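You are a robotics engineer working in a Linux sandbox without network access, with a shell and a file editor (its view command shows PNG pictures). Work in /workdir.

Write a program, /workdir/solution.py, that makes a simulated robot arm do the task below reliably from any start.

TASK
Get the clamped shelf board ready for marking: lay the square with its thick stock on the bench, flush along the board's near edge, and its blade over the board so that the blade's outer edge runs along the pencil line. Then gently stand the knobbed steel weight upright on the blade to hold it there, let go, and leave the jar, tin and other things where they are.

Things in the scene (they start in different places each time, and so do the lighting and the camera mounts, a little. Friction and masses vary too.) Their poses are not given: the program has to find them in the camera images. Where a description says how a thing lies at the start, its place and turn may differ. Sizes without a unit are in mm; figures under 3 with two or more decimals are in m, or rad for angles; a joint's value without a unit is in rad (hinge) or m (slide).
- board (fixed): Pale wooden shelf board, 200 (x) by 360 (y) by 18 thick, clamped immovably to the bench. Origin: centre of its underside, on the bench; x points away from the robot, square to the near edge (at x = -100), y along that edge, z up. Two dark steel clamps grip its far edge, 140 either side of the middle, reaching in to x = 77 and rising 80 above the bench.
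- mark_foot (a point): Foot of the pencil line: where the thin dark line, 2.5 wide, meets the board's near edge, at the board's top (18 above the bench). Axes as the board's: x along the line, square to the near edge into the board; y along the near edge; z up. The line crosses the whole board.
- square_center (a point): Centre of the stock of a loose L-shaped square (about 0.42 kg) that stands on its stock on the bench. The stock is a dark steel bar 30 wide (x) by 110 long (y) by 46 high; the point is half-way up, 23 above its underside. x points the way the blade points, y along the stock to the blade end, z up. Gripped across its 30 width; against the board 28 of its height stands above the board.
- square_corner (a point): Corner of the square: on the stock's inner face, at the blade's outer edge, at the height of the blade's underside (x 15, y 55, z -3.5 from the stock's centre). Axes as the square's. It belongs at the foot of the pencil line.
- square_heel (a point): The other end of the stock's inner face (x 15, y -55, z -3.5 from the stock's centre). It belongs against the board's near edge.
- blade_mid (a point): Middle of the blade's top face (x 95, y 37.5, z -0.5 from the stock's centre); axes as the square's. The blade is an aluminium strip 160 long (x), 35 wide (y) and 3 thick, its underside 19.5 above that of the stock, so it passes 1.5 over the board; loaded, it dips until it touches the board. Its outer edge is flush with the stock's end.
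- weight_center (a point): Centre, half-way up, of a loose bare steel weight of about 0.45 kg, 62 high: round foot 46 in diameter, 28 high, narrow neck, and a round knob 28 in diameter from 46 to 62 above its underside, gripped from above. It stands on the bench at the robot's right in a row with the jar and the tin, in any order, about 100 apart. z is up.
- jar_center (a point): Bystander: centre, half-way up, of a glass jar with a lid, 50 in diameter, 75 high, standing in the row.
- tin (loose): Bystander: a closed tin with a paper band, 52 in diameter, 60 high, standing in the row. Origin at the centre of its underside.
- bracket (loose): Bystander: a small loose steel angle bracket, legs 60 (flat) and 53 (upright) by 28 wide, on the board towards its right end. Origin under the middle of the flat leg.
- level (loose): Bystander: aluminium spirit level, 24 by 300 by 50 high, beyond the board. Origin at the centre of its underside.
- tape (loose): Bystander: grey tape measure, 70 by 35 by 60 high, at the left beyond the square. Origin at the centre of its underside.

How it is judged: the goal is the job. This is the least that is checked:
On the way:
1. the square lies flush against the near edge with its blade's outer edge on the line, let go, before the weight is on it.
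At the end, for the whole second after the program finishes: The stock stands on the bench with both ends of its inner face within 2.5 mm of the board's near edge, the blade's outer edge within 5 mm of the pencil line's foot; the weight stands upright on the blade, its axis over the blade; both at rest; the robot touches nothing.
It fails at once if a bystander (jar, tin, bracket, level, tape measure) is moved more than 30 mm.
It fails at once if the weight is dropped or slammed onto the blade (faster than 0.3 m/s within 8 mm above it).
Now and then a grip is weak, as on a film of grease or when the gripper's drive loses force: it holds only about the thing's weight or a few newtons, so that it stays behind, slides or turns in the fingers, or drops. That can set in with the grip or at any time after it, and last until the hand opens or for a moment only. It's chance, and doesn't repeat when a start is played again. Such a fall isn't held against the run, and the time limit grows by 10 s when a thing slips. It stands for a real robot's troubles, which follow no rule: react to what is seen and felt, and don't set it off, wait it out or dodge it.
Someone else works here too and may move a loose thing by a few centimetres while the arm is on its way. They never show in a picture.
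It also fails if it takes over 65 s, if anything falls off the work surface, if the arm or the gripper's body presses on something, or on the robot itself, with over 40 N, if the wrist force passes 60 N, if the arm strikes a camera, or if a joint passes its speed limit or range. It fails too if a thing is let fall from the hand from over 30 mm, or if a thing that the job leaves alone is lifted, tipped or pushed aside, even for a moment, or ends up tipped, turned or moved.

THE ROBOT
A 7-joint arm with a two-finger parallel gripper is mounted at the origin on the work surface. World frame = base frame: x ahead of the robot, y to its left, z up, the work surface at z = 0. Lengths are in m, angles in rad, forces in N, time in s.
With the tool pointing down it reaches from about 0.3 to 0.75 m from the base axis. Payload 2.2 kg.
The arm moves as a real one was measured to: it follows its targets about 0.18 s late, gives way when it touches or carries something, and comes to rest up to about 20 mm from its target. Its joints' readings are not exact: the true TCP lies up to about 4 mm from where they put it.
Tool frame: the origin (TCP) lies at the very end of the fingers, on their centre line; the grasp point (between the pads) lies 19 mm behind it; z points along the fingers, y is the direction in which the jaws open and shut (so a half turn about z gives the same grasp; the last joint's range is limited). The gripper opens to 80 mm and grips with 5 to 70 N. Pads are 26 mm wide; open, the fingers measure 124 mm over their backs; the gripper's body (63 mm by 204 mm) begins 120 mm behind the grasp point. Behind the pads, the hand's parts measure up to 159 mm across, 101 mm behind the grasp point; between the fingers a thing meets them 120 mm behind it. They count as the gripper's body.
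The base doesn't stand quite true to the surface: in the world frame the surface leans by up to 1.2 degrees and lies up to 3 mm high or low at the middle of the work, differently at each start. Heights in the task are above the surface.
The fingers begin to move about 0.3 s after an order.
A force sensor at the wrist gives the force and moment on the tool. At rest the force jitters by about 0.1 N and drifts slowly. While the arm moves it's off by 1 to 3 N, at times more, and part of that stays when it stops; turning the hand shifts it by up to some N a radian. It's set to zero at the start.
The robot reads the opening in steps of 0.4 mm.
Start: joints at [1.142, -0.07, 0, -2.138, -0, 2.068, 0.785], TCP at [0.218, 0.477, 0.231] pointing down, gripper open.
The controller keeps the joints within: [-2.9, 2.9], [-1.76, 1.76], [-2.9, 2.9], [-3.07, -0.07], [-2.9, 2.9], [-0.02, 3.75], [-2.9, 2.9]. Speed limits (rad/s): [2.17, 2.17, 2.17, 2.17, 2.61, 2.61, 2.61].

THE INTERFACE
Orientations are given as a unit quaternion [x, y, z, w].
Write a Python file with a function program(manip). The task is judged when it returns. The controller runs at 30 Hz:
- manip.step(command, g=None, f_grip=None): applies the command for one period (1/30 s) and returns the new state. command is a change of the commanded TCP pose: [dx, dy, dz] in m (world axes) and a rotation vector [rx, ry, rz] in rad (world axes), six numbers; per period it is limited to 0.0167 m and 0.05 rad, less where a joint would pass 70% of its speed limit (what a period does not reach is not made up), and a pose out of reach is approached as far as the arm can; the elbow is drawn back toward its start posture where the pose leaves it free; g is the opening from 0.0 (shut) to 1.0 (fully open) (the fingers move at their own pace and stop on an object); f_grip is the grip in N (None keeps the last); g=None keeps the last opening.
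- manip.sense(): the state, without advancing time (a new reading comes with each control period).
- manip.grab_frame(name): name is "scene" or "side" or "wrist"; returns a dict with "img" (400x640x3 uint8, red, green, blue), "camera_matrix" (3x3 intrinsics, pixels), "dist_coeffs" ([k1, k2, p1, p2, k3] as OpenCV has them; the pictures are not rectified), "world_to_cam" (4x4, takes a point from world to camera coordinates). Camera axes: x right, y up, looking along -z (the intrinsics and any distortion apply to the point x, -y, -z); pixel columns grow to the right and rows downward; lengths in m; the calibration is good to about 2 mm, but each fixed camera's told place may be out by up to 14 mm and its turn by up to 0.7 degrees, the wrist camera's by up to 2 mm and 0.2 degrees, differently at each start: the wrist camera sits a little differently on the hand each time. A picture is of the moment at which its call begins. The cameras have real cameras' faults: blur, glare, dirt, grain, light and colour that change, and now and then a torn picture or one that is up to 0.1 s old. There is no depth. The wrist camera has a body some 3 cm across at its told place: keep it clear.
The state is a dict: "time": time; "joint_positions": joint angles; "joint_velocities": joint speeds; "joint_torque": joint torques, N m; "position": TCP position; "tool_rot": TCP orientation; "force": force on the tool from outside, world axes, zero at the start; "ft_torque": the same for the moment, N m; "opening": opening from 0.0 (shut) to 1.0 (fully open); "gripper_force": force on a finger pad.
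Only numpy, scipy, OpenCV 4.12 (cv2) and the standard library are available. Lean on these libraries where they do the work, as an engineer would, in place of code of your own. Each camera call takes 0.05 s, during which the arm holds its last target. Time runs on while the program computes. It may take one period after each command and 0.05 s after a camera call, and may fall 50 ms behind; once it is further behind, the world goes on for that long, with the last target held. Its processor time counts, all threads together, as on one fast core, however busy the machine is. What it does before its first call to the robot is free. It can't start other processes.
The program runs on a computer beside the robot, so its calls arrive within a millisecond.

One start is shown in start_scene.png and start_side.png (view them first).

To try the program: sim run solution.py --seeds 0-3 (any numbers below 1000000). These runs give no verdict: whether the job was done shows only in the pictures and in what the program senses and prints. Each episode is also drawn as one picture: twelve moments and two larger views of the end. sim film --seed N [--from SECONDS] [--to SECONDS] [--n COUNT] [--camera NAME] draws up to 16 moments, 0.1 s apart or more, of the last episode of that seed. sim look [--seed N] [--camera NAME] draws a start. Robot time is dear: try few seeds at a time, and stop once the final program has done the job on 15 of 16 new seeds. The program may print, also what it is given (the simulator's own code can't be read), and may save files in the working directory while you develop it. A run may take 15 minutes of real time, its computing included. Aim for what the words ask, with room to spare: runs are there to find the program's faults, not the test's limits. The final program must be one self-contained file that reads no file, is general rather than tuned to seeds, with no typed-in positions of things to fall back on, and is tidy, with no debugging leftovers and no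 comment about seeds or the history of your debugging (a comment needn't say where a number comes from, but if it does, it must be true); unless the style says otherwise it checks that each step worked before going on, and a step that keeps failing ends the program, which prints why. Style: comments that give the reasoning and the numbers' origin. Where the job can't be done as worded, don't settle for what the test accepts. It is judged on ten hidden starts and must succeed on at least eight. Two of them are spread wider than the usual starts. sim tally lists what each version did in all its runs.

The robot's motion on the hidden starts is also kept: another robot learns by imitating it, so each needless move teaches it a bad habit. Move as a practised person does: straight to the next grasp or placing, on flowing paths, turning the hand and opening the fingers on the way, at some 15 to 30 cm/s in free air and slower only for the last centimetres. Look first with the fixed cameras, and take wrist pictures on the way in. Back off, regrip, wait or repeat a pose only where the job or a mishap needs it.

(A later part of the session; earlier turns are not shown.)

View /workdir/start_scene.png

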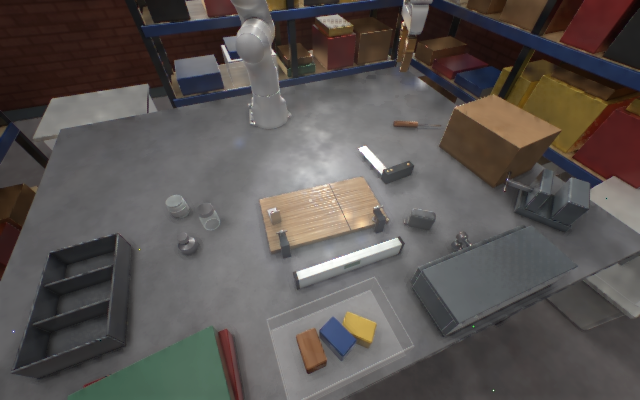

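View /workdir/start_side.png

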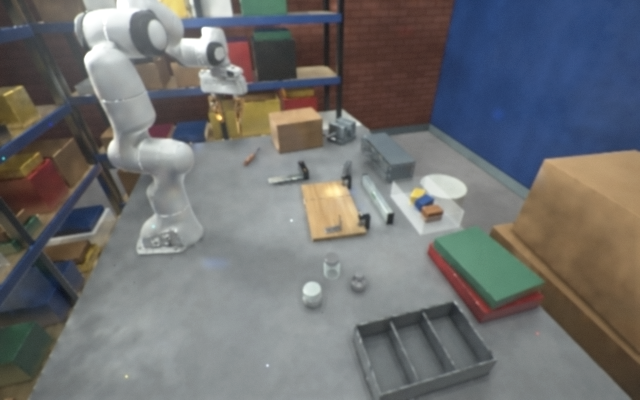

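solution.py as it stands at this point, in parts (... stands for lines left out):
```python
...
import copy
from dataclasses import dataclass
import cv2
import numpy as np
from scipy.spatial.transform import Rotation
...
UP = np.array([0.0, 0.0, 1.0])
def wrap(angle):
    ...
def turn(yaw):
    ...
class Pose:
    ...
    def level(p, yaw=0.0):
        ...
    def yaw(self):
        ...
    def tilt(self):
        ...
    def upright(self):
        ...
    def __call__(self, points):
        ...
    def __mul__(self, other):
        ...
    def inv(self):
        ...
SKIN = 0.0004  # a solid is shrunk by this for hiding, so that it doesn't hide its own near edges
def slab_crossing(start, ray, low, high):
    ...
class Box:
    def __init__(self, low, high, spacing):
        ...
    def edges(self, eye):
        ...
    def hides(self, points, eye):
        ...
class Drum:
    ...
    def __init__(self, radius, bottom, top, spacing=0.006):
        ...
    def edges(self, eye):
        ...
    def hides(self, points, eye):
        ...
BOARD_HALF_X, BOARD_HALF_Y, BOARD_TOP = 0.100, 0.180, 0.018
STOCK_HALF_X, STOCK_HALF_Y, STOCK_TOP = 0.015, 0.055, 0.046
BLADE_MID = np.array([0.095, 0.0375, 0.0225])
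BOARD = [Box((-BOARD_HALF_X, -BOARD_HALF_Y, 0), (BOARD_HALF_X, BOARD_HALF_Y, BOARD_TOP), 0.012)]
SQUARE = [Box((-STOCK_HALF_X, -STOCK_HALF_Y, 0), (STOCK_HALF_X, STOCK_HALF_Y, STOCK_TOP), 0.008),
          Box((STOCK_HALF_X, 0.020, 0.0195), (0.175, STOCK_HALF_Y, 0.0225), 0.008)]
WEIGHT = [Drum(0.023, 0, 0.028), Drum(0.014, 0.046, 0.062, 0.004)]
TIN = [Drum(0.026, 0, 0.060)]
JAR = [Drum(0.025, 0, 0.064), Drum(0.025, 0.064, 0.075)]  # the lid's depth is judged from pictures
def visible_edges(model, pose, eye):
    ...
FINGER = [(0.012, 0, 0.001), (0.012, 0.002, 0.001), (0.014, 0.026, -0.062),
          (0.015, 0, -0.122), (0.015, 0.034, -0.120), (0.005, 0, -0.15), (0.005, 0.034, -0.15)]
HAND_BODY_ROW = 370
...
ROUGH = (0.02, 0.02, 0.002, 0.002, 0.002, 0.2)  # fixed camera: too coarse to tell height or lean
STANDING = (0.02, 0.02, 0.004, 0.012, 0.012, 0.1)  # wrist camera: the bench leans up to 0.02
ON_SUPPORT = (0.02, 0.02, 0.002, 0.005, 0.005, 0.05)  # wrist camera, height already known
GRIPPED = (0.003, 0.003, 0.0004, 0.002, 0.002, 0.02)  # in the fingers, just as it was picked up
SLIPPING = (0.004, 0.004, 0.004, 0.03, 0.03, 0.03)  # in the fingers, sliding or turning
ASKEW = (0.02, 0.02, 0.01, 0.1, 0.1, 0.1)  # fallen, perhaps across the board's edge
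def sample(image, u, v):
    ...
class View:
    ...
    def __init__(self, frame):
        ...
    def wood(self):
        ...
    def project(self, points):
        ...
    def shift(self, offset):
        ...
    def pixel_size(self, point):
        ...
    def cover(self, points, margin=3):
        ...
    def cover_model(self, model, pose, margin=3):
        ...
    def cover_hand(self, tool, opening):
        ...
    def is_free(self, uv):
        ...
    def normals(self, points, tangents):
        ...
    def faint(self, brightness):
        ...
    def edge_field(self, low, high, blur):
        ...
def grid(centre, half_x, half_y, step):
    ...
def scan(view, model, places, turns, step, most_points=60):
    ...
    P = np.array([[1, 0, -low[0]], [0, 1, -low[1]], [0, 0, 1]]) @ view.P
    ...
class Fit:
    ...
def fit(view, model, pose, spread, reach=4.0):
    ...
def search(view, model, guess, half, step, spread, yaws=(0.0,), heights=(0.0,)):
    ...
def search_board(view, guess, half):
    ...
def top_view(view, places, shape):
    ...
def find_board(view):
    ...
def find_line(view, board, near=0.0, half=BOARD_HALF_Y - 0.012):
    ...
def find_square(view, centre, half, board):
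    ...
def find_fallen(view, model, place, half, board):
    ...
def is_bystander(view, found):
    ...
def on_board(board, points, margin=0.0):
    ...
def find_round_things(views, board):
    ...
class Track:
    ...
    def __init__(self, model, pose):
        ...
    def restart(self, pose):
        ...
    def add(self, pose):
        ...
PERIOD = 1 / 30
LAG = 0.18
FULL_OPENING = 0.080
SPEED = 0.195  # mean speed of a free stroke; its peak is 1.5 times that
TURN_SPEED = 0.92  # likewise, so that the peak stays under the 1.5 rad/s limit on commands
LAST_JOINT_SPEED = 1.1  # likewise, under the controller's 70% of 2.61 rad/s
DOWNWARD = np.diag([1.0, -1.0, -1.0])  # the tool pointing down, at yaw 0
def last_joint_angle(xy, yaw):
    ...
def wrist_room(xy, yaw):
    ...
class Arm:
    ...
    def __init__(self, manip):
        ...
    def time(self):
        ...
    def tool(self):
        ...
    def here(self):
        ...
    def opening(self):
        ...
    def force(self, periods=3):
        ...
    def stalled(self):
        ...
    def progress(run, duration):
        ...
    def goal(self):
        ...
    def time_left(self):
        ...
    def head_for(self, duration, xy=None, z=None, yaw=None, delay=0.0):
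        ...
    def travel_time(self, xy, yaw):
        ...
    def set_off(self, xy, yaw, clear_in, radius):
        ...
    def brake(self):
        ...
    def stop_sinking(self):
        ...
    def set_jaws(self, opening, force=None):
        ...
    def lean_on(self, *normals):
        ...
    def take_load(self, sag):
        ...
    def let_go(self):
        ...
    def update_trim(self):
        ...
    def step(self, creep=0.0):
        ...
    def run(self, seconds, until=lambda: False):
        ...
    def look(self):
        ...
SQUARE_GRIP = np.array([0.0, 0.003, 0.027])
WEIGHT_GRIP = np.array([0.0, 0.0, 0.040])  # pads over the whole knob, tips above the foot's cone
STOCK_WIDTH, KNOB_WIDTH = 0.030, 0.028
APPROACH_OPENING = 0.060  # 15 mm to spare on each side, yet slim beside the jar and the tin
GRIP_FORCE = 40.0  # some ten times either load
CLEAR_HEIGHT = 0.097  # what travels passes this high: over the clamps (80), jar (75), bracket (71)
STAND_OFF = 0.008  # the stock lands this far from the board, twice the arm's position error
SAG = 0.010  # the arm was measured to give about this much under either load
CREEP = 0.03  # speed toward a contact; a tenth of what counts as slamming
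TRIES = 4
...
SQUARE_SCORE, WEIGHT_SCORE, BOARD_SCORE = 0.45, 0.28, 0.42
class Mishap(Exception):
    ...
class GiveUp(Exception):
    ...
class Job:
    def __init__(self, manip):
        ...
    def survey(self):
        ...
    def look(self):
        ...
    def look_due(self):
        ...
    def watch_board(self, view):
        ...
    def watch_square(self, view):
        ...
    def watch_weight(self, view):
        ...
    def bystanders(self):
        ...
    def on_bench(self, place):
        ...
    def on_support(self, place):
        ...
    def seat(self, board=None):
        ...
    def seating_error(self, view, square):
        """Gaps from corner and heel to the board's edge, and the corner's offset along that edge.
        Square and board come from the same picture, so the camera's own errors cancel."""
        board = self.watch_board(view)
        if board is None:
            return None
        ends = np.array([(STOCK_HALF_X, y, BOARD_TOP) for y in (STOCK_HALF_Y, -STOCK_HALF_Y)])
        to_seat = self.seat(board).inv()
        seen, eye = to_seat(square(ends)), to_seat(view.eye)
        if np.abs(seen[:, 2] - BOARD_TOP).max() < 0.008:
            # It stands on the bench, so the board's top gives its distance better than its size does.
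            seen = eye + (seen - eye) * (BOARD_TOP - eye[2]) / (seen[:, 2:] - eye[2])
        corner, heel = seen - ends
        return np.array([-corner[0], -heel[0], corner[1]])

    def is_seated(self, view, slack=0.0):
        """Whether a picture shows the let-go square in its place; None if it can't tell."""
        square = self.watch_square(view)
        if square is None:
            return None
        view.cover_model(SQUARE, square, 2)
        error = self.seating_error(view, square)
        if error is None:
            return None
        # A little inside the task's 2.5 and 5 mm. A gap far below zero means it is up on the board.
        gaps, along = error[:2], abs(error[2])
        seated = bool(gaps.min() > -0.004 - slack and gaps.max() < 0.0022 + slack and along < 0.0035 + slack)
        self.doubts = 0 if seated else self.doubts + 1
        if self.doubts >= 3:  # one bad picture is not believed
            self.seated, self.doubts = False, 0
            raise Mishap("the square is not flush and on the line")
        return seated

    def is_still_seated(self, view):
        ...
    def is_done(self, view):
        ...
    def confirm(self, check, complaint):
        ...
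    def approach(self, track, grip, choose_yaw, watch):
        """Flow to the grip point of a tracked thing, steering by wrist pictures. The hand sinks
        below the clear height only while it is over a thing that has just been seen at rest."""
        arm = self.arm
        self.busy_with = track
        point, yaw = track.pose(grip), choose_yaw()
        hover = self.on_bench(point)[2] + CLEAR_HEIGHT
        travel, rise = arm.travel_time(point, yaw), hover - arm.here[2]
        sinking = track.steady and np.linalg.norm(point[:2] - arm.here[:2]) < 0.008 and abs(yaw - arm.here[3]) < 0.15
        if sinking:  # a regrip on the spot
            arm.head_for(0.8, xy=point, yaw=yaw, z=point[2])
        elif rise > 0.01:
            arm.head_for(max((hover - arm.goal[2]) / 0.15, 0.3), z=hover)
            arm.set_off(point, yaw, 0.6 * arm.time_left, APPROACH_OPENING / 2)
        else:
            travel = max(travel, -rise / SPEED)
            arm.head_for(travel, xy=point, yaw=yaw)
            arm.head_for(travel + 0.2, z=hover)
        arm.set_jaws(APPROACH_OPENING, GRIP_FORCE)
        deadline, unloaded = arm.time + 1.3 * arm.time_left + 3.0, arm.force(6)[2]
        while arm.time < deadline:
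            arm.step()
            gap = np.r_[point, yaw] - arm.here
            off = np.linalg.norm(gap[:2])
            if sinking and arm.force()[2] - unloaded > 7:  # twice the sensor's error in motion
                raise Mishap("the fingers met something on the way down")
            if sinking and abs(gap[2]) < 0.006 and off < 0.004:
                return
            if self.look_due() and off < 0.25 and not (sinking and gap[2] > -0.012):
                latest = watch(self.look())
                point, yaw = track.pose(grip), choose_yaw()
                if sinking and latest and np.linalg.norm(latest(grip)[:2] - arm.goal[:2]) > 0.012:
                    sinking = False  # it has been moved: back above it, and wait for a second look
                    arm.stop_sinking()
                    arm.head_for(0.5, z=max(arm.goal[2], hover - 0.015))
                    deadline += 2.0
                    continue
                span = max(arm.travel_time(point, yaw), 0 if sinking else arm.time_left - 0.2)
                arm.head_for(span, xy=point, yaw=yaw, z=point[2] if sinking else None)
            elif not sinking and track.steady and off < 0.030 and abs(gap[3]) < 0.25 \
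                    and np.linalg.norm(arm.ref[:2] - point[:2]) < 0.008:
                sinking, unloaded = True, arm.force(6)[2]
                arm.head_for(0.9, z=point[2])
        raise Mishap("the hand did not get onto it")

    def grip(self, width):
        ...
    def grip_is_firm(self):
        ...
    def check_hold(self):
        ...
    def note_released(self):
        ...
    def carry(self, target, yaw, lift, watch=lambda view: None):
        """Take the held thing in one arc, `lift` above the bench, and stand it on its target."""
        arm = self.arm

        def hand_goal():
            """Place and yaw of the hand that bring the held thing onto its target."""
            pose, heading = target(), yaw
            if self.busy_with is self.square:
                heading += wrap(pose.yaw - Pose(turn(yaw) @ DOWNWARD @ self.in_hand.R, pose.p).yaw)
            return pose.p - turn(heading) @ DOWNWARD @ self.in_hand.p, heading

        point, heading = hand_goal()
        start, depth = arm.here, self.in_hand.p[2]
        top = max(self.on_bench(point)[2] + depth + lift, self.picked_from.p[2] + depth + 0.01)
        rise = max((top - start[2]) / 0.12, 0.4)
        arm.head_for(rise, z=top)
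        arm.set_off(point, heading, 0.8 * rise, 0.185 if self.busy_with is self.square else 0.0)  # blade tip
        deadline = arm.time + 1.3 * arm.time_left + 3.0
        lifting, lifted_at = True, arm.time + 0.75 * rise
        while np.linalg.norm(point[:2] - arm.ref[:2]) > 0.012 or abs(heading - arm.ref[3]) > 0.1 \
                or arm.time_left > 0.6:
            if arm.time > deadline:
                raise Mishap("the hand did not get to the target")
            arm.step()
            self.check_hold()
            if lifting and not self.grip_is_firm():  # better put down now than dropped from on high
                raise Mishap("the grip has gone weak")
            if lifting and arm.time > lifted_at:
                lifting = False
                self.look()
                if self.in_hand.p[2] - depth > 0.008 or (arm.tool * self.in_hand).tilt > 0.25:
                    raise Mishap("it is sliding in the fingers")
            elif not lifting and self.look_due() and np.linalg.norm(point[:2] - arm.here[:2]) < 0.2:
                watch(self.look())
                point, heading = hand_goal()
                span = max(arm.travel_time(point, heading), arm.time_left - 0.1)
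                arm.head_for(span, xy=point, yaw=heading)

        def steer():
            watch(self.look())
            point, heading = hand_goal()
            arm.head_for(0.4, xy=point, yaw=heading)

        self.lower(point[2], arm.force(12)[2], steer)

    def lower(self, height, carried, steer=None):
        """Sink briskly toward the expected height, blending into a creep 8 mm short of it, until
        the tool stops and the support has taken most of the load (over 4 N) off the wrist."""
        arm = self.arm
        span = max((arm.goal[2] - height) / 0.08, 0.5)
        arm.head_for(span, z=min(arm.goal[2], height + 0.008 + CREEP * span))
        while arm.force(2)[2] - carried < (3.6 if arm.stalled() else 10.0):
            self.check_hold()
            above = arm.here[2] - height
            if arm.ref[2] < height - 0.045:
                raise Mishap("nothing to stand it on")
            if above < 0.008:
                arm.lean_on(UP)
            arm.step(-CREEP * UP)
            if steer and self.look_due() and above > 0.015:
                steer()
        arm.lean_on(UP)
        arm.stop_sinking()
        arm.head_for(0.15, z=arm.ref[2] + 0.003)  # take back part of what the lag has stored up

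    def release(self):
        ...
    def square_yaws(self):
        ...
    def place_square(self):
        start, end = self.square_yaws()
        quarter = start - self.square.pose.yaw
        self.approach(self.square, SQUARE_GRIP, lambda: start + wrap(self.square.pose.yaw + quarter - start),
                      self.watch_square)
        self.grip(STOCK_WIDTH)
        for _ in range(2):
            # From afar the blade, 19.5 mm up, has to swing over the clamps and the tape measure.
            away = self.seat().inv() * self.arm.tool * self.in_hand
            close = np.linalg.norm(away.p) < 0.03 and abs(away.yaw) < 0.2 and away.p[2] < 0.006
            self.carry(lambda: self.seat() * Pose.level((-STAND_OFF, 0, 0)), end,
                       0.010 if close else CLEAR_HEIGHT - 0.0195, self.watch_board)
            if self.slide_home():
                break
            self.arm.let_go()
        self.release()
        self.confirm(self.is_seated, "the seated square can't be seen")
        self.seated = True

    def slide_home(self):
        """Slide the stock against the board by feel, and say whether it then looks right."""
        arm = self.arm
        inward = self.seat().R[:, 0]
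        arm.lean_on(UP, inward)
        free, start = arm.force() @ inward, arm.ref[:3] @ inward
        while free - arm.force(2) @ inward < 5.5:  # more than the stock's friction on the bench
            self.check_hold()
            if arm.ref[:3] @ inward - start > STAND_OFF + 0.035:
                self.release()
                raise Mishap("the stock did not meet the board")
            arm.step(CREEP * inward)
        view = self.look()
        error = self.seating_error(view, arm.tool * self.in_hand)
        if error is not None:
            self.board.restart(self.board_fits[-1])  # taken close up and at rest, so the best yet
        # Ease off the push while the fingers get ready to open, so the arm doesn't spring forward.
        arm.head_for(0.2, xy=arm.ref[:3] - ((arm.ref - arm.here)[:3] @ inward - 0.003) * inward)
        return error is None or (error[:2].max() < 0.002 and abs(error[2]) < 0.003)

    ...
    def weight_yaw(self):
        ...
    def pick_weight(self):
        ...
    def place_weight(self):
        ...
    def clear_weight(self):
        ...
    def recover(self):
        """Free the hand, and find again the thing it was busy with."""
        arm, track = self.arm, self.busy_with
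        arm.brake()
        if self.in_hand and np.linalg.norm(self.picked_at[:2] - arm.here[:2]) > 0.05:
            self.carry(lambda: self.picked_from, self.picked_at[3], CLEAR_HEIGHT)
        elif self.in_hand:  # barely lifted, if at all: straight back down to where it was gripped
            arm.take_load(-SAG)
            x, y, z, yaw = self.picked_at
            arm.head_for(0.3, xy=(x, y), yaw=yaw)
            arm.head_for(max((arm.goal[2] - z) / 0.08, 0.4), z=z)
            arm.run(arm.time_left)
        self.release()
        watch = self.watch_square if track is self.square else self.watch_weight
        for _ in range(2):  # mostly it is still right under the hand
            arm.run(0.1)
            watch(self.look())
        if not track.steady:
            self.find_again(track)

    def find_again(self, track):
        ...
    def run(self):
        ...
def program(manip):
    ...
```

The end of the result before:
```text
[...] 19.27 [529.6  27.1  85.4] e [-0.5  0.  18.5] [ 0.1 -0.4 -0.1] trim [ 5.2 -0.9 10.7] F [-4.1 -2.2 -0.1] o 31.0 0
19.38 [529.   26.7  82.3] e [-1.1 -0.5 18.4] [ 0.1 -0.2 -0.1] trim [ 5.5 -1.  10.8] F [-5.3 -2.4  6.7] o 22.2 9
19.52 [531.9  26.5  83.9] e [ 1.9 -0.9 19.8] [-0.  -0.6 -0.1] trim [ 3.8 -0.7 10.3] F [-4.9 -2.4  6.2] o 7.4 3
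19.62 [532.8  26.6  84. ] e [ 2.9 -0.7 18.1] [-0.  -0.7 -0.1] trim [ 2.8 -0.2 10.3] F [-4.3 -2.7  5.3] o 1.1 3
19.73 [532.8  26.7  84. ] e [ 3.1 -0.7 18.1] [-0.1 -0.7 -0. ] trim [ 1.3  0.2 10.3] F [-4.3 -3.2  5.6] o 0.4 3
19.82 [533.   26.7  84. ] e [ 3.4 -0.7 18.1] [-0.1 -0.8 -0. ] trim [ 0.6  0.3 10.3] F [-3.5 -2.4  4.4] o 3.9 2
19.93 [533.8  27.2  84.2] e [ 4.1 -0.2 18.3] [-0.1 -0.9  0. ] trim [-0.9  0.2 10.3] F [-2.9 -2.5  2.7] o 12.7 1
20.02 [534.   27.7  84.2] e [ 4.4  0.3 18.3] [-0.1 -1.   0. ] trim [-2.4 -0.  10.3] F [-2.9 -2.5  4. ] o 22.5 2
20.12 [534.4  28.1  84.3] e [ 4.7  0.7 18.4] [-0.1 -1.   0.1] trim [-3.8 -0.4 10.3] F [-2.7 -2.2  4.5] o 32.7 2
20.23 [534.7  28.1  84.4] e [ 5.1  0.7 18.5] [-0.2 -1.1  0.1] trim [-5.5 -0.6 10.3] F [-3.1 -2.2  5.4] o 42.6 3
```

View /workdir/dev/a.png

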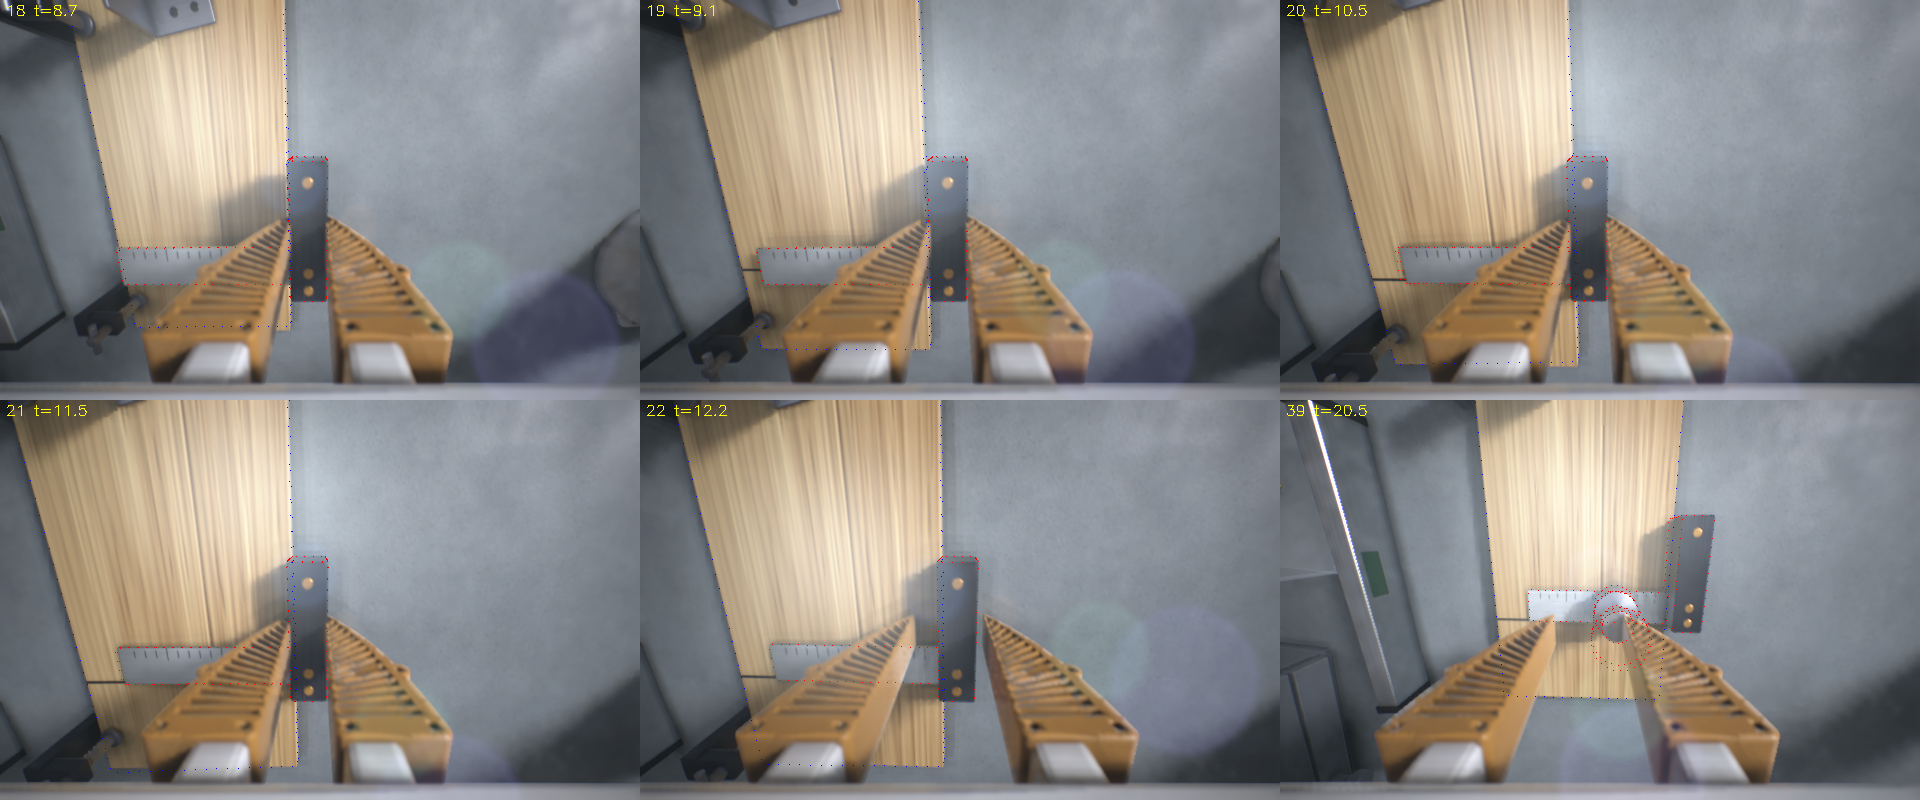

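```bash
cd /workdir/dev; python3 - <<'E'
def cut(s,a,b,new=''):
    i=s.index(a);j=s.index(b,i);return s[:i]+new+s[j:]
def rep(s,a,b):
    assert a in s,a
    return s.replace(a,b)
s=open('p3_task.py').read()
s=cut(s,'        """Gaps from corner and heel','    def is_seated','''        """Gaps from corner and heel to the board's edge, and the blade's offset from the line.
        Square and board come from the same picture, so the camera's own errors cancel. The offset
        is read near the blade's tip, where the line comes out from under it."""
        board = self.watch_board(view)
        if board is None:
            return None
        marks = np.array([(STOCK_HALF_X, STOCK_HALF_Y, BOARD_TOP), (STOCK_HALF_X, -STOCK_HALF_Y, BOARD_TOP),
                          (0.15, STOCK_HALF_Y, BLADE_MID[2])])
        to_seat = self.seat(board).inv()
        seen, eye = to_seat(square(marks)), to_seat(view.eye)
        if np.abs(seen - marks)[:, 2].max() < 0.008:
            # It stands on the bench, so the board gives its distance better than its own size does.
            seen = eye + (seen - eye) * (marks[:, 2:] - eye[2]) / (seen[:, 2:] - eye[2])
        corner, heel, tip = seen - marks
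        return np.array([-corner[0], -heel[0], tip[1]])

''')
s=rep(s,'''        while np.linalg.norm(point[:2] - arm.ref[:2]) > 0.012 or abs(heading - arm.ref[3]) > 0.1 \\
                or arm.time_left > 0.6:''','''        while lifting or arm.time_left > 0.6 or abs(heading - arm.ref[3]) > 0.1 \\
                or np.linalg.norm(point[:2] - arm.ref[:2]) > 0.012:''')
s=rep(s,'''        self.lower(point[2], arm.force(12)[2], steer)''','''        if lift < 0.03:  # a hop is over before the load has settled on the force sensor
            arm.run(arm.time_left + 0.5)
        self.lower(point[2], steer)''')
s=rep(s,"def lower(self, height, carried, steer=None):","def lower(self, height, steer):")
s=rep(s,"        span = max((arm.goal[2] - height) / 0.08, 0.5)\n","        carried = arm.force(12)[2]\n        span = max((arm.goal[2] - height) / 0.08, 0.5)\n")
s=rep(s,"if steer and self.look_due()","if self.look_due()")
s=cut(s,"        for _ in range(2):\n            # From afar","        self.release()\n        self.confirm(self.is_seated",'''
        def set_down():
            # From afar the blade, 19.5 mm up, has to swing over the clamps and the tape measure.
            away = self.seat().inv() * self.arm.tool * self.in_hand
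            close = np.linalg.norm(away.p) < 0.03 and abs(away.yaw) < 0.2 and away.p[2] < 0.008
            self.carry(lambda: self.seat() * Pose.level((-STAND_OFF, 0, 0)), end,
                       0.010 if close else CLEAR_HEIGHT - 0.0195, self.watch_board)
            return self.slide_home()

        if not set_down():  # friction defeats a small slide, so it is lifted a little and set anew
            self.arm.let_go()
            self.arm.take_load(SAG)
            set_down()
''')
open('p3_task.py','w').write(s)
E
cat p1_vision.py p2_motion.py p3_task.py > ../solution.py; cat p2_motion.py p3_task.py; awk 'length>120' ../solution.py; wc -l ../solution.py
```

```text
class Track:
    """Running estimate of a standing thing's pose from its sightings."""

    def __init__(self, model, pose):
        self.model, self.pose = model, pose
        self.sightings = []
        self.steady = False  # the last picture showed it, and where an earlier one did

    def restart(self, pose):
        self.pose, self.sightings, self.steady = pose, [], False

    def add(self, pose):
        """The newest sighting, taken from closest, is believed if it agrees with the median of the
        last three. A stale or torn picture doesn't, and is dropped, while a thing that has really
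        been moved wins the median with its second picture."""
        self.steady = False
        if pose is None:
            return
        self.sightings = self.sightings[-2:] + [pose]
        middle = np.median([s.p for s in self.sightings], axis=0)
        if len(self.sightings) < 3 or np.linalg.norm(pose.p - middle) < 0.004:
            self.pose = pose
        else:
            self.pose = min(self.sightings, key=lambda s: np.linalg.norm(s.p - middle))
        self.steady = any(np.linalg.norm(s.p - pose.p) < 0.006 for s in self.sightings[:-1])


# ------------------------------------------------------------------------------------ motion

PERIOD = 1 / 30
LAG = 0.18
FULL_OPENING = 0.080
SPEED = 0.195  # mean speed of a free stroke; its peak is 1.5 times that
TURN_SPEED = 0.92  # likewise, so that the peak stays under the 1.5 rad/s limit on commands
LAST_JOINT_SPEED = 1.1  # likewise, under the controller's 70% of 2.61 rad/s
DOWNWARD = np.diag([1.0, -1.0, -1.0])  # the tool pointing down, at yaw 0


def last_joint_angle(xy, yaw):
    """With the tool pointing down; the start pose has it at 0.785 when yaw equals bearing."""
    return 0.785 + np.arctan2(xy[1], xy[0]) - yaw


def wrist_room(xy, yaw):
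    return 2.9 - abs(last_joint_angle(xy, yaw))


class Arm:
    """Moves the downward tool, as (x, y, z, yaw), by smooth strokes that overlap and add up.
    Lift, carry, descent and corrections thus blend into one path without stops."""

    def __init__(self, manip):
        self.manip = manip
        self.state = manip.sense()
        self.sent = self.tool
        self.ref = np.r_[self.tool.p, self.tool.yaw]
        self.trail = [(self.time, self.ref)]
        self.strokes = []  # [displacement, duration, time run so far]
        self.trim = np.zeros(6)  # added to the command to make up for sag and joint friction
        self.trim_axes = np.eye(6)
        self.last_gap = np.zeros(6)
        self.forces = [np.array(self.state["force"])]
        self.heights = [self.tool.p[2]]
        self.jaws = (None, None)

    @property
    def time(self):
        return self.state["time"]

    @property
    def tool(self):
        return Pose(Rotation.from_quat(self.state["tool_rot"]).as_matrix(), np.array(self.state["position"]))

    @property
    def here(self):
        tool = self.tool
        return np.r_[tool.p, self.ref[3] + wrap(tool.yaw - self.ref[3])]

    @property
    def opening(self):
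        return self.state["opening"] * FULL_OPENING

    def force(self, periods=3):
        return np.mean(self.forces[-periods:], axis=0)

    def stalled(self):
        """Whether the tool has stopped sinking: under 1 cm/s over the last three periods."""
        return self.heights[0] - self.heights[-1] < 0.001

    @staticmethod
    def progress(run, duration):
        u = min(max(run / duration, 0.0), 1.0)
        return u * u * (3 - 2 * u)

    @property
    def goal(self):
        """Where the strokes under way will end."""
        return self.ref + sum(d * (1 - self.progress(run, span)) for d, span, run in self.strokes)

    @property
    def time_left(self):
        return max([span - run for _, span, run in self.strokes], default=0.0)

    def head_for(self, duration, xy=None, z=None, yaw=None, delay=0.0):
        """Add the stroke that takes the given coordinates of the goal to new values."""
        goal = self.goal
        new = np.r_[goal[:2] if xy is None else xy[:2], goal[2] if z is None else z,
                    goal[3] if yaw is None else yaw]
        self.strokes.append([new - goal, duration, -delay])

    def travel_time(self, xy, yaw):
        goal = self.goal
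        last_joint = abs(last_joint_angle(xy, yaw) - last_joint_angle(goal, goal[3]))
        distance = np.linalg.norm(xy[:2] - goal[:2])
        gentle = np.sqrt(6 * distance / 0.9)  # keeps a short stroke under 0.9 m/s^2
        return max(distance / SPEED, gentle, abs(yaw - goal[3]) / TURN_SPEED,
                   last_joint / LAST_JOINT_SPEED, 0.4)

    def set_off(self, xy, yaw, clear_in, radius):
        """Begin to travel while still rising, timed so that no point within `radius` of the tool
        has gone more than 1 cm sideways when the rise is clear of the neighbours."""
        duration, goal = self.travel_time(xy, yaw), self.goal
        sweep = np.linalg.norm(xy[:2] - goal[:2]) + radius * abs(yaw - goal[3])
        first_cm = duration * np.sqrt(0.01 / (3 * sweep + 0.01))  # progress begins as 3 u^2
        self.head_for(duration, xy=xy, yaw=yaw, delay=max(clear_in - first_cm, 0.0))

    def brake(self):
        """Give up the strokes under way, easing out of the present speed."""
        speed = sum((d * (self.progress(run + PERIOD, span) - self.progress(run, span)) / PERIOD
                     for d, span, run in self.strokes), np.zeros(4))
        self.strokes = [[speed * 0.4 / 1.5, 0.4, 0.2]]  # the second half of a stroke

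    def stop_sinking(self):
        for displacement, _, _ in self.strokes:
            displacement[2] = 0

    def set_jaws(self, opening, force=None):
        self.jaws = (opening / FULL_OPENING, force)

    def lean_on(self, *normals):
        """Stop trimming along these directions (and in turn): there the contact sets the pose."""
        self.trim_axes = np.eye(6)
        for normal in normals:
            self.trim_axes[:3, :3] -= np.outer(normal, normal)
            self.trim_axes[3:, 3:] = 0

    def take_load(self, sag):
        """Aim higher by what the arm is about to give under a load."""
        self.trim[2] += sag

    def let_go(self):
        """Back to free motion. What was pressed into a contact is no longer a gap to close."""
        pressed = (np.eye(3) - self.trim_axes[:3, :3]) @ (self.ref[:3] - self.tool.p)
        self.ref = self.ref - np.r_[pressed, 0]
        self.trail = [(t, ref - np.r_[pressed, 0]) for t, ref in self.trail]
        self.trim[:3] += pressed
        self.last_gap[:3] -= pressed
        self.lean_on()

    def update_trim(self):
        """Integrate the gap between the tool and where it was told to be one lag ago. Along a
        fast motion that gap is mostly uncertain lag, so there it is left out."""
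        times, refs = zip(*self.trail)
        due, later = (np.array([np.interp(t, times, x) for x in np.transpose(refs)])
                      for t in (self.time - LAG, self.time - LAG + 0.1))
        speed = (later - due) / 0.1
        tool = self.tool
        gap = np.r_[due[:3] - tool.p, Rotation.from_matrix(turn(due[3]) @ DOWNWARD @ tool.R.T).as_rotvec()]
        gap[:3] -= speed[:3] * (speed[:3] @ gap[:3]) / (speed[:3] @ speed[:3] + 0.015 ** 2)
        gap[5] /= 1 + (speed[3] / 0.1) ** 2
        # Proportional and integral action, in steps, so that stopping it leaves no jump.
        change = 0.5 * (gap - self.last_gap) + 3.0 * PERIOD * gap
        self.last_gap = gap
        limit = np.repeat([0.03, 0.07], 3)
        self.trim = np.clip(self.trim + self.trim_axes @ change, -limit, limit)

    def step(self, creep=0.0):
        """One control period, with `creep` (a velocity) added to the strokes."""
        self.ref = self.ref + np.r_[np.broadcast_to(creep, 3) * PERIOD, 0]
        for stroke in self.strokes:
            d, span, run = stroke
            self.ref = self.ref + d * (self.progress(run + PERIOD, span) - self.progress(run, span))
            stroke[2] += PERIOD
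        self.strokes = [s for s in self.strokes if s[2] < s[1]]
        self.update_trim()
        wanted = Rotation.from_rotvec(self.trim[3:]).as_matrix() @ turn(self.ref[3]) @ DOWNWARD
        shift = self.ref[:3] + self.trim[:3] - self.sent.p
        spin = Rotation.from_matrix(wanted @ self.sent.R.T).as_rotvec()
        shift *= min(1, 0.0165 / (np.linalg.norm(shift) + 1e-12))  # the controller's limits
        spin *= min(1, 0.0495 / (np.linalg.norm(spin) + 1e-12))
        self.sent = Pose(Rotation.from_rotvec(spin).as_matrix() @ self.sent.R, self.sent.p + shift)
        self.state = self.manip.step(np.r_[shift, spin].tolist(), *self.jaws)
        self.trail = self.trail[-14:] + [(self.time, self.ref)]
        self.forces = self.forces[-29:] + [np.array(self.state["force"])]
        self.heights = self.heights[-3:] + [self.state["position"][2]]

    def run(self, seconds, until=lambda: False):
        """Go on for that long, or until the condition holds, which is then reported."""
        for _ in range(round(seconds / PERIOD)):
            if until():
                return True
            self.step()
        return until()

    def look(self):
        """A wrist picture; until the next step the state is that of its moment."""
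        self.state = self.manip.sense()
        view = View(self.manip.grab_frame("wrist"))
        view.cover_hand(self.tool, self.opening)
        return view


# -------------------------------------------------------------------------------------- task

# Fingertips 27 mm above the stock's underside clear the 18 mm board and leave 19 mm on the pads.
# 3 mm toward the blade is about the square's balance point, and the pads still miss the blade.
SQUARE_GRIP = np.array([0.0, 0.003, 0.027])
WEIGHT_GRIP = np.array([0.0, 0.0, 0.040])  # pads over the whole knob, tips above the foot's cone
STOCK_WIDTH, KNOB_WIDTH = 0.030, 0.028
APPROACH_OPENING = 0.060  # 15 mm to spare on each side, yet slim beside the jar and the tin
GRIP_FORCE = 40.0  # some ten times either load
CLEAR_HEIGHT = 0.097  # what travels passes this high: over the clamps (80), jar (75), bracket (71)
STAND_OFF = 0.008  # the stock lands this far from the board, twice the arm's position error
SAG = 0.010  # the arm was measured to give about this much under either load
CREEP = 0.03  # speed toward a contact; a tenth of what counts as slamming
TRIES = 4

# Least fit scores that are believed. In recorded wrist pictures the square scored about 0.5 to
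# 0.8 and the weight 0.3 to 0.6, and what stood around them mostly under half of that.
SQUARE_SCORE, WEIGHT_SCORE, BOARD_SCORE = 0.45, 0.28, 0.42


class Mishap(Exception):
    """A step did not work, but may on another try."""


class GiveUp(Exception):
    """The job can't go on."""


class Job:
    def __init__(self, manip):
        self.manip = manip
        self.arm = Arm(manip)
        self.board = self.square = self.weight = None  # Tracks, from the survey on
        self.board_fits = []
        self.line_y = 0.0  # the pencil line's place on the board
        self.line_readings = []
        self.row = []  # starting places of the weight, tin and jar, in the board's frame
        self.weight_sought = False
        self.seated = False
        self.doubts = 0  # pictures in a row that showed the square out of its place
        self.busy_with = None  # the Track of the thing being handled
        self.in_hand = None  # its pose in the tool frame, while it is gripped
        self.as_gripped = None  # the same, at the moment of gripping
        self.picked_from = self.picked_at = None  # its pose, and the hand's, at that moment
        self.last_look = -np.inf

    # ---- looking

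    def survey(self):
        """Find everything before moving."""
        for _ in range(TRIES):
            scene, side = (View(self.manip.grab_frame(name)) for name in ("scene", "side"))
            wrist = self.look()
            board = find_board(scene)
            self.line_y, darkness = find_line(scene, board.pose)
            if board.score < 0.25 or darkness < 0.03:
                continue
            # The fixed cameras' told places are out by up to 14 mm. Both are shifted to see the
            # board at one place on the bench, and the row is noted relative to the board, so
            # that it is put right when the wrist camera has seen where the board really is.
            self.board = Track(BOARD, Pose.level(board.pose.p * [1, 1, 0], board.pose.yaw))
            scene.shift(self.board.pose.p - board.pose.p)
            side.shift(self.board.pose.p - search_board(side, self.board.pose, 0.045).pose.p)
            row = find_round_things((scene, side), self.board.pose)
            self.row = [self.board.pose.inv()(place) for _, place in row]
            self.weight = Track(WEIGHT, Pose.level(row[0][1]))

            # The wrist camera settles which of the scene camera's candidates is the square.
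            candidates = find_square(scene, np.array([0.44, 0.34, 0]), 0.264, self.board.pose)[:3]
            checks = [search(wrist, SQUARE, c.pose, 0.044, 0.004, STANDING, np.radians([-3, 0, 3]))
                      for c in candidates]
            far, near = max(zip(candidates, checks), key=lambda x: x[0].score + x[1].score * x[1].shown)
            square = near if near.score > SQUARE_SCORE and near.shown > 0.6 else far
            self.square = Track(SQUARE, square.pose)
            if square.score > 0.35 and row[0][0] > 0.15:  # enough to go and look from closer
                return
        raise GiveUp("the cameras don't show the board, its line, the square and the weight")

    def look(self):
        """A wrist picture, with the hand and whatever it holds masked."""
        self.last_look = self.arm.time
        view = self.arm.look()
        if self.in_hand:
            # Faint edges let a free fit wander, so the thing is taken to sit as it was picked up
            # unless having slid or turned in the fingers explains the picture clearly better.
            model, tool = self.busy_with.model, self.arm.tool
            firm = search(view, model, tool * self.as_gripped, 0.004, 0.001, GRIPPED)
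            last = tool * self.in_hand
            slid = max((fit(view, model, Pose(last.R, last.p - drop * UP), SLIPPING, 6.0) for drop in (0, 0.008)),
                       key=lambda f: f.score)
            found = slid if slid.score > firm.score + 0.12 else firm
            if found.score > 0.35:
                self.in_hand = tool.inv() * found.pose
            view.cover_model(model, tool * self.in_hand, 2)
        return view

    def look_due(self):
        """Each picture holds the arm's target for a moment, so few are taken until near the end."""
        return self.arm.time - self.last_look > (0.3 if self.arm.time_left < 1.3 else 0.7)

    def watch_board(self, view):
        """Update the board from a wrist picture, and return its pose as this picture has it."""
        half = 0.015 if len(self.board_fits) > 2 else 0.042
        found = search_board(view, self.board.pose.upright(), half)
< truncated lines 317-447 >
..., 0.3), z=hover)
            arm.set_off(point, yaw, 0.6 * arm.time_left, APPROACH_OPENING / 2)
        else:
            travel = max(travel, -rise / SPEED)
            arm.head_for(travel, xy=point, yaw=yaw)
            arm.head_for(travel + 0.2, z=hover)
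        arm.set_jaws(APPROACH_OPENING, GRIP_FORCE)
        deadline, unloaded = arm.time + 1.3 * arm.time_left + 3.0, arm.force(6)[2]
        while arm.time < deadline:
            arm.step()
            gap = np.r_[point, yaw] - arm.here
            off = np.linalg.norm(gap[:2])
            if sinking and arm.force()[2] - unloaded > 7:  # twice the sensor's error in motion
                raise Mishap("the fingers met something on the way down")
            if sinking and abs(gap[2]) < 0.006 and off < 0.004:
                return
            if self.look_due() and off < 0.25 and not (sinking and gap[2] > -0.012):
                latest = watch(self.look())
                point, yaw = track.pose(grip), choose_yaw()
                if sinking and latest and np.linalg.norm(latest(grip)[:2] - arm.goal[:2]) > 0.012:
                    sinking = False  # it has been moved: back above it, and wait for a second look
                    arm.stop_sinking()
                    arm.head_for(0.5, z=max(arm.goal[2], hover - 0.015))
                    deadline += 2.0
                    continue
                span = max(arm.travel_time(point, yaw), 0 if sinking else arm.time_left - 0.2)
                arm.head_for(span, xy=point, yaw=yaw, z=point[2] if sinking else None)
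            elif not sinking and track.steady and off < 0.030 and abs(gap[3]) < 0.25 \
                    and np.linalg.norm(arm.ref[:2] - point[:2]) < 0.008:
                sinking, unloaded = True, arm.force(6)[2]
                arm.head_for(0.9, z=point[2])
        raise Mishap("the hand did not get onto it")

    def grip(self, width):
        arm = self.arm
        arm.set_jaws(0.0, GRIP_FORCE)
        arm.run(1.3, self.grip_is_firm)
        # The soft pads make the opening read up to 7 mm under the thing's width.
        if not (self.grip_is_firm() and width - 0.009 < arm.opening < width + 0.004):
            raise Mishap(f"no firm grip ({arm.opening * 1000:.0f} mm, {arm.state['gripper_force']:.0f} N)")
        self.picked_from, self.picked_at = self.busy_with.pose, arm.here
        self.in_hand = self.as_gripped = arm.tool.inv() * self.busy_with.pose
        arm.take_load(SAG)

    def grip_is_firm(self):
        return self.arm.state["gripper_force"] > 0.6 * GRIP_FORCE

    # ---- carrying and setting down

    def check_hold(self):
        if self.arm.opening < 0.018:  # the jaws run shut as soon as the thing is out of them
            self.note_released()
            self.arm.take_load(-SAG)
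            raise Mishap("it slipped out of the fingers")

    def note_released(self):
        pose = self.arm.tool * self.in_hand
        place = self.on_support(pose.p) if self.busy_with is self.weight else self.on_bench(pose.p)
        self.busy_with.restart(Pose.level(place, pose.yaw))
        self.in_hand = None

    def carry(self, target, yaw, lift, watch=lambda view: None):
        """Take the held thing in one arc, `lift` above the bench, and stand it on its target."""
        arm = self.arm

        def hand_goal():
            """Place and yaw of the hand that bring the held thing onto its target."""
            pose, heading = target(), yaw
            if self.busy_with is self.square:
                heading += wrap(pose.yaw - Pose(turn(yaw) @ DOWNWARD @ self.in_hand.R, pose.p).yaw)
            return pose.p - turn(heading) @ DOWNWARD @ self.in_hand.p, heading

        point, heading = hand_goal()
        start, depth = arm.here, self.in_hand.p[2]
        top = max(self.on_bench(point)[2] + depth + lift, self.picked_from.p[2] + depth + 0.01)
        rise = max((top - start[2]) / 0.12, 0.4)
        arm.head_for(rise, z=top)
        arm.set_off(point, heading, 0.8 * rise, 0.185 if self.busy_with is self.square else 0.0)  # blade tip
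        deadline = arm.time + 1.3 * arm.time_left + 3.0
        lifting, lifted_at = True, arm.time + 0.75 * rise
        while lifting or arm.time_left > 0.6 or abs(heading - arm.ref[3]) > 0.1 \
                or np.linalg.norm(point[:2] - arm.ref[:2]) > 0.012:
            if arm.time > deadline:
                raise Mishap("the hand did not get to the target")
            arm.step()
            self.check_hold()
            if lifting and not self.grip_is_firm():  # better put down now than dropped from on high
                raise Mishap("the grip has gone weak")
            if lifting and arm.time > lifted_at:
                lifting = False
                self.look()
                if self.in_hand.p[2] - depth > 0.008 or (arm.tool * self.in_hand).tilt > 0.25:
                    raise Mishap("it is sliding in the fingers")
            elif not lifting and self.look_due() and np.linalg.norm(point[:2] - arm.here[:2]) < 0.2:
                watch(self.look())
                point, heading = hand_goal()
                span = max(arm.travel_time(point, heading), arm.time_left - 0.1)
                arm.head_for(span, xy=point, yaw=heading)

        def steer():
            watch(self.look())
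            point, heading = hand_goal()
            arm.head_for(0.4, xy=point, yaw=heading)

        if lift < 0.03:  # a hop is over before the load has settled on the force sensor
            arm.run(arm.time_left + 0.5)
        self.lower(point[2], steer)

    def lower(self, height, steer):
        """Sink briskly toward the expected height, blending into a creep 8 mm short of it, until
        the tool stops and the support has taken most of the load (over 4 N) off the wrist."""
        arm = self.arm
        carried = arm.force(12)[2]
        span = max((arm.goal[2] - height) / 0.08, 0.5)
        arm.head_for(span, z=min(arm.goal[2], height + 0.008 + CREEP * span))
        while arm.force(2)[2] - carried < (3.6 if arm.stalled() else 10.0):
            self.check_hold()
            above = arm.here[2] - height
            if arm.ref[2] < height - 0.045:
                raise Mishap("nothing to stand it on")
            if above < 0.008:
                arm.lean_on(UP)
            arm.step(-CREEP * UP)
            if self.look_due() and above > 0.015:
                steer()
        arm.lean_on(UP)
        arm.stop_sinking()
        arm.head_for(0.15, z=arm.ref[2] + 0.003)  # take back part of what the lag has stored up

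    def release(self):
        arm = self.arm
        arm.set_jaws(APPROACH_OPENING, GRIP_FORCE)
        if self.in_hand:
            self.note_released()
        if not arm.run(2.0, lambda: arm.opening > 0.043):
            raise GiveUp("the fingers don't open")
        arm.let_go()

    # ---- the square

    def square_yaws(self):
        """Hand yaws for gripping and for seating the square. Of the two ways round that the jaws
        fit the stock, take the one with the least turning that the last joint's range allows."""
        square, seat = self.square.pose, self.seat()
        options = []
        for quarter in (np.pi / 2, -np.pi / 2):
            end = seat.yaw + quarter
            for laps in (-1, 0, 1):
                start = square.yaw + quarter + 2 * np.pi * laps
                room = min(wrist_room(square.p, start) - 0.12, wrist_room(seat.p, end) - 0.03)
                # With the camera over the blade's end of the stock it sees the line best.
                cost = abs(start - self.arm.here[3]) + abs(end - start) + (quarter < 0) * 0.8
                options.append((cost + 50 * max(-room, 0), start, end))
        return min(options)[1:]

    def place_square(self):
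        start, end = self.square_yaws()
        quarter = start - self.square.pose.yaw
        self.approach(self.square, SQUARE_GRIP, lambda: start + wrap(self.square.pose.yaw + quarter - start),
                      self.watch_square)
        self.grip(STOCK_WIDTH)

        def set_down():
            # From afar the blade, 19.5 mm up, has to swing over the clamps and the tape measure.
            away = self.seat().inv() * self.arm.tool * self.in_hand
            close = np.linalg.norm(away.p) < 0.03 and abs(away.yaw) < 0.2 and away.p[2] < 0.008
            self.carry(lambda: self.seat() * Pose.level((-STAND_OFF, 0, 0)), end,
                       0.010 if close else CLEAR_HEIGHT - 0.0195, self.watch_board)
            return self.slide_home()

        if not set_down():  # friction defeats a small slide, so it is lifted a little and set anew
            self.arm.let_go()
            self.arm.take_load(SAG)
            set_down()
        self.release()
        self.confirm(self.is_seated, "the seated square can't be seen")
        self.seated = True

    def slide_home(self):
        """Slide the stock against the board by feel, and say whether it then looks right."""
        arm = self.arm
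        inward = self.seat().R[:, 0]
        arm.lean_on(UP, inward)
        free, start = arm.force() @ inward, arm.ref[:3] @ inward
        while free - arm.force(2) @ inward < 5.5:  # more than the stock's friction on the bench
            self.check_hold()
            if arm.ref[:3] @ inward - start > STAND_OFF + 0.035:
                self.release()
                raise Mishap("the stock did not meet the board")
            arm.step(CREEP * inward)
        view = self.look()
        error = self.seating_error(view, arm.tool * self.in_hand)
        if error is not None:
            self.board.restart(self.board_fits[-1])  # taken close up and at rest, so the best yet
        # Ease off the push while the fingers get ready to open, so the arm doesn't spring forward.
        arm.head_for(0.2, xy=arm.ref[:3] - ((arm.ref - arm.here)[:3] @ inward - 0.003) * inward)
        return error is None or (error[:2].max() < 0.002 and abs(error[2]) < 0.003)

    # ---- the weight

    def weight_yaw(self):
        """Hand yaw near the present one that keeps the fingers' backs away from the jar and tin."""
        place, now = self.weight.pose.p, self.arm.goal[3]
        yaws = now + np.radians(np.arange(-180, 181, 5))
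        cost = np.abs(yaws - now)
        for other in self.bystanders():
            offset = np.abs([(other - place) @ turn(yaw) for yaw in yaws])[:, :2]
            # The open fingers fill 26 by 100 mm at the jar's height; a neighbour's radius is 26.
            gap = np.linalg.norm(np.maximum(offset - [0.013, 0.050], 0), axis=1) - 0.026
            cost += 100 * np.maximum(0.030 - gap, 0)
        cost += [100 * (min(wrist_room(p, yaw) for p in (place, self.seat().p)) < 0.15) for yaw in yaws]
        return yaws[cost.argmin()]

    def pick_weight(self):
        if not self.weight_sought:
            self.weight.restart(Pose.level(self.on_bench(self.board.pose(self.row[0]))))
            self.weight_sought = True
        self.approach(self.weight, WEIGHT_GRIP, self.weight_yaw, self.watch_weight)
        self.grip(KNOB_WIDTH)

    def place_weight(self):
        self.pick_weight()
        self.carry(lambda: Pose.level(self.on_support(self.square.pose(BLADE_MID))), self.arm.goal[3],
                   CLEAR_HEIGHT, self.is_still_seated)
        self.release()
        self.confirm(self.is_done, "the weight is not standing on the blade")

    def clear_weight(self):
        """If the weight is where the square has to go, take it back to its place in the row."""
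        if self.weight_sought and np.linalg.norm(self.weight.pose.p - self.seat()(BLADE_MID)) < 0.15:
            self.pick_weight()
            self.carry(lambda: Pose.level(self.on_bench(self.board.pose(self.row[0]))), self.arm.goal[3], CLEAR_HEIGHT)
            self.release()

    # ---- after a mishap

    def recover(self):
        """Free the hand, and find again the thing it was busy with."""
        arm, track = self.arm, self.busy_with
        arm.brake()
        if self.in_hand and np.linalg.norm(self.picked_at[:2] - arm.here[:2]) > 0.05:
            self.carry(lambda: self.picked_from, self.picked_at[3], CLEAR_HEIGHT)
        elif self.in_hand:  # barely lifted, if at all: straight back down to where it was gripped
            arm.take_load(-SAG)
            x, y, z, yaw = self.picked_at
            arm.head_for(0.3, xy=(x, y), yaw=yaw)
            arm.head_for(max((arm.goal[2] - z) / 0.08, 0.4), z=z)
            arm.run(arm.time_left)
        self.release()
        watch = self.watch_square if track is self.square else self.watch_weight
        for _ in range(2):  # mostly it is still right under the hand
            arm.run(0.1)
            watch(self.look())
        if not track.steady:
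            self.find_again(track)

    def find_again(self, track):
        """Step back to where the wrist camera has the place in open view, and search widely."""
        arm = self.arm
        place = self.on_bench(track.pose.p)
        for height, half in ((0.15, 0.10), (0.26, 0.20)):
            arm.head_for(0.8, z=place[2] + height)
            arm.head_for(0.8, xy=place - turn(arm.goal[3]) @ [0.6 * half, 0, 0], delay=0.35)
            arm.run(1.4)
            view = self.look()
            if track is self.square:
                fits = [f for f in find_fallen(view, SQUARE, place, half, self.board.pose)
                        if f.score > SQUARE_SCORE and f.shown > 0.5]
            else:
                view.cover_model(SQUARE[:1], self.square.pose)
                fits = [f for f in find_fallen(view, WEIGHT, place, half, self.board.pose)
                        if f.score > 1.15 * WEIGHT_SCORE and f.shown > 0.6 and not is_bystander(view, f)]
            if fits:
                track.restart(fits[0].pose)
                # If it is where the tin or the jar was thought to be, the survey mixed them up.
                for i, other in enumerate(self.bystanders(), 1):
                    if track is self.weight and np.linalg.norm(other - track.pose.p) < 0.025:
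                        self.row[0], self.row[i] = self.row[i], self.row[0]
                return
        raise GiveUp(f"the {'square' if track is self.square else 'weight'} is not to be seen standing upright")

    def run(self):
        self.survey()
        for attempt in range(TRIES + 1):
            try:
                if attempt:
                    self.recover()
                if not self.seated:
                    self.clear_weight()
                    self.place_square()
                self.place_weight()
                return
            except Mishap as mishap:
                print(f"{self.arm.time:.1f} s: {mishap}")
        raise GiveUp(f"{TRIES + 1} tries have failed")


def program(manip):
    job = Job(manip)
    try:
        job.run()
        print("Done: the square is on the line and the weight stands on its blade.")
    except GiveUp as reason:
        print(f"Stopped: {reason}.")
        job.arm.brake()
    job.arm.run(job.arm.time_left + 2 * LAG)  # let the hand come to rest
1232 ../solution.py
```

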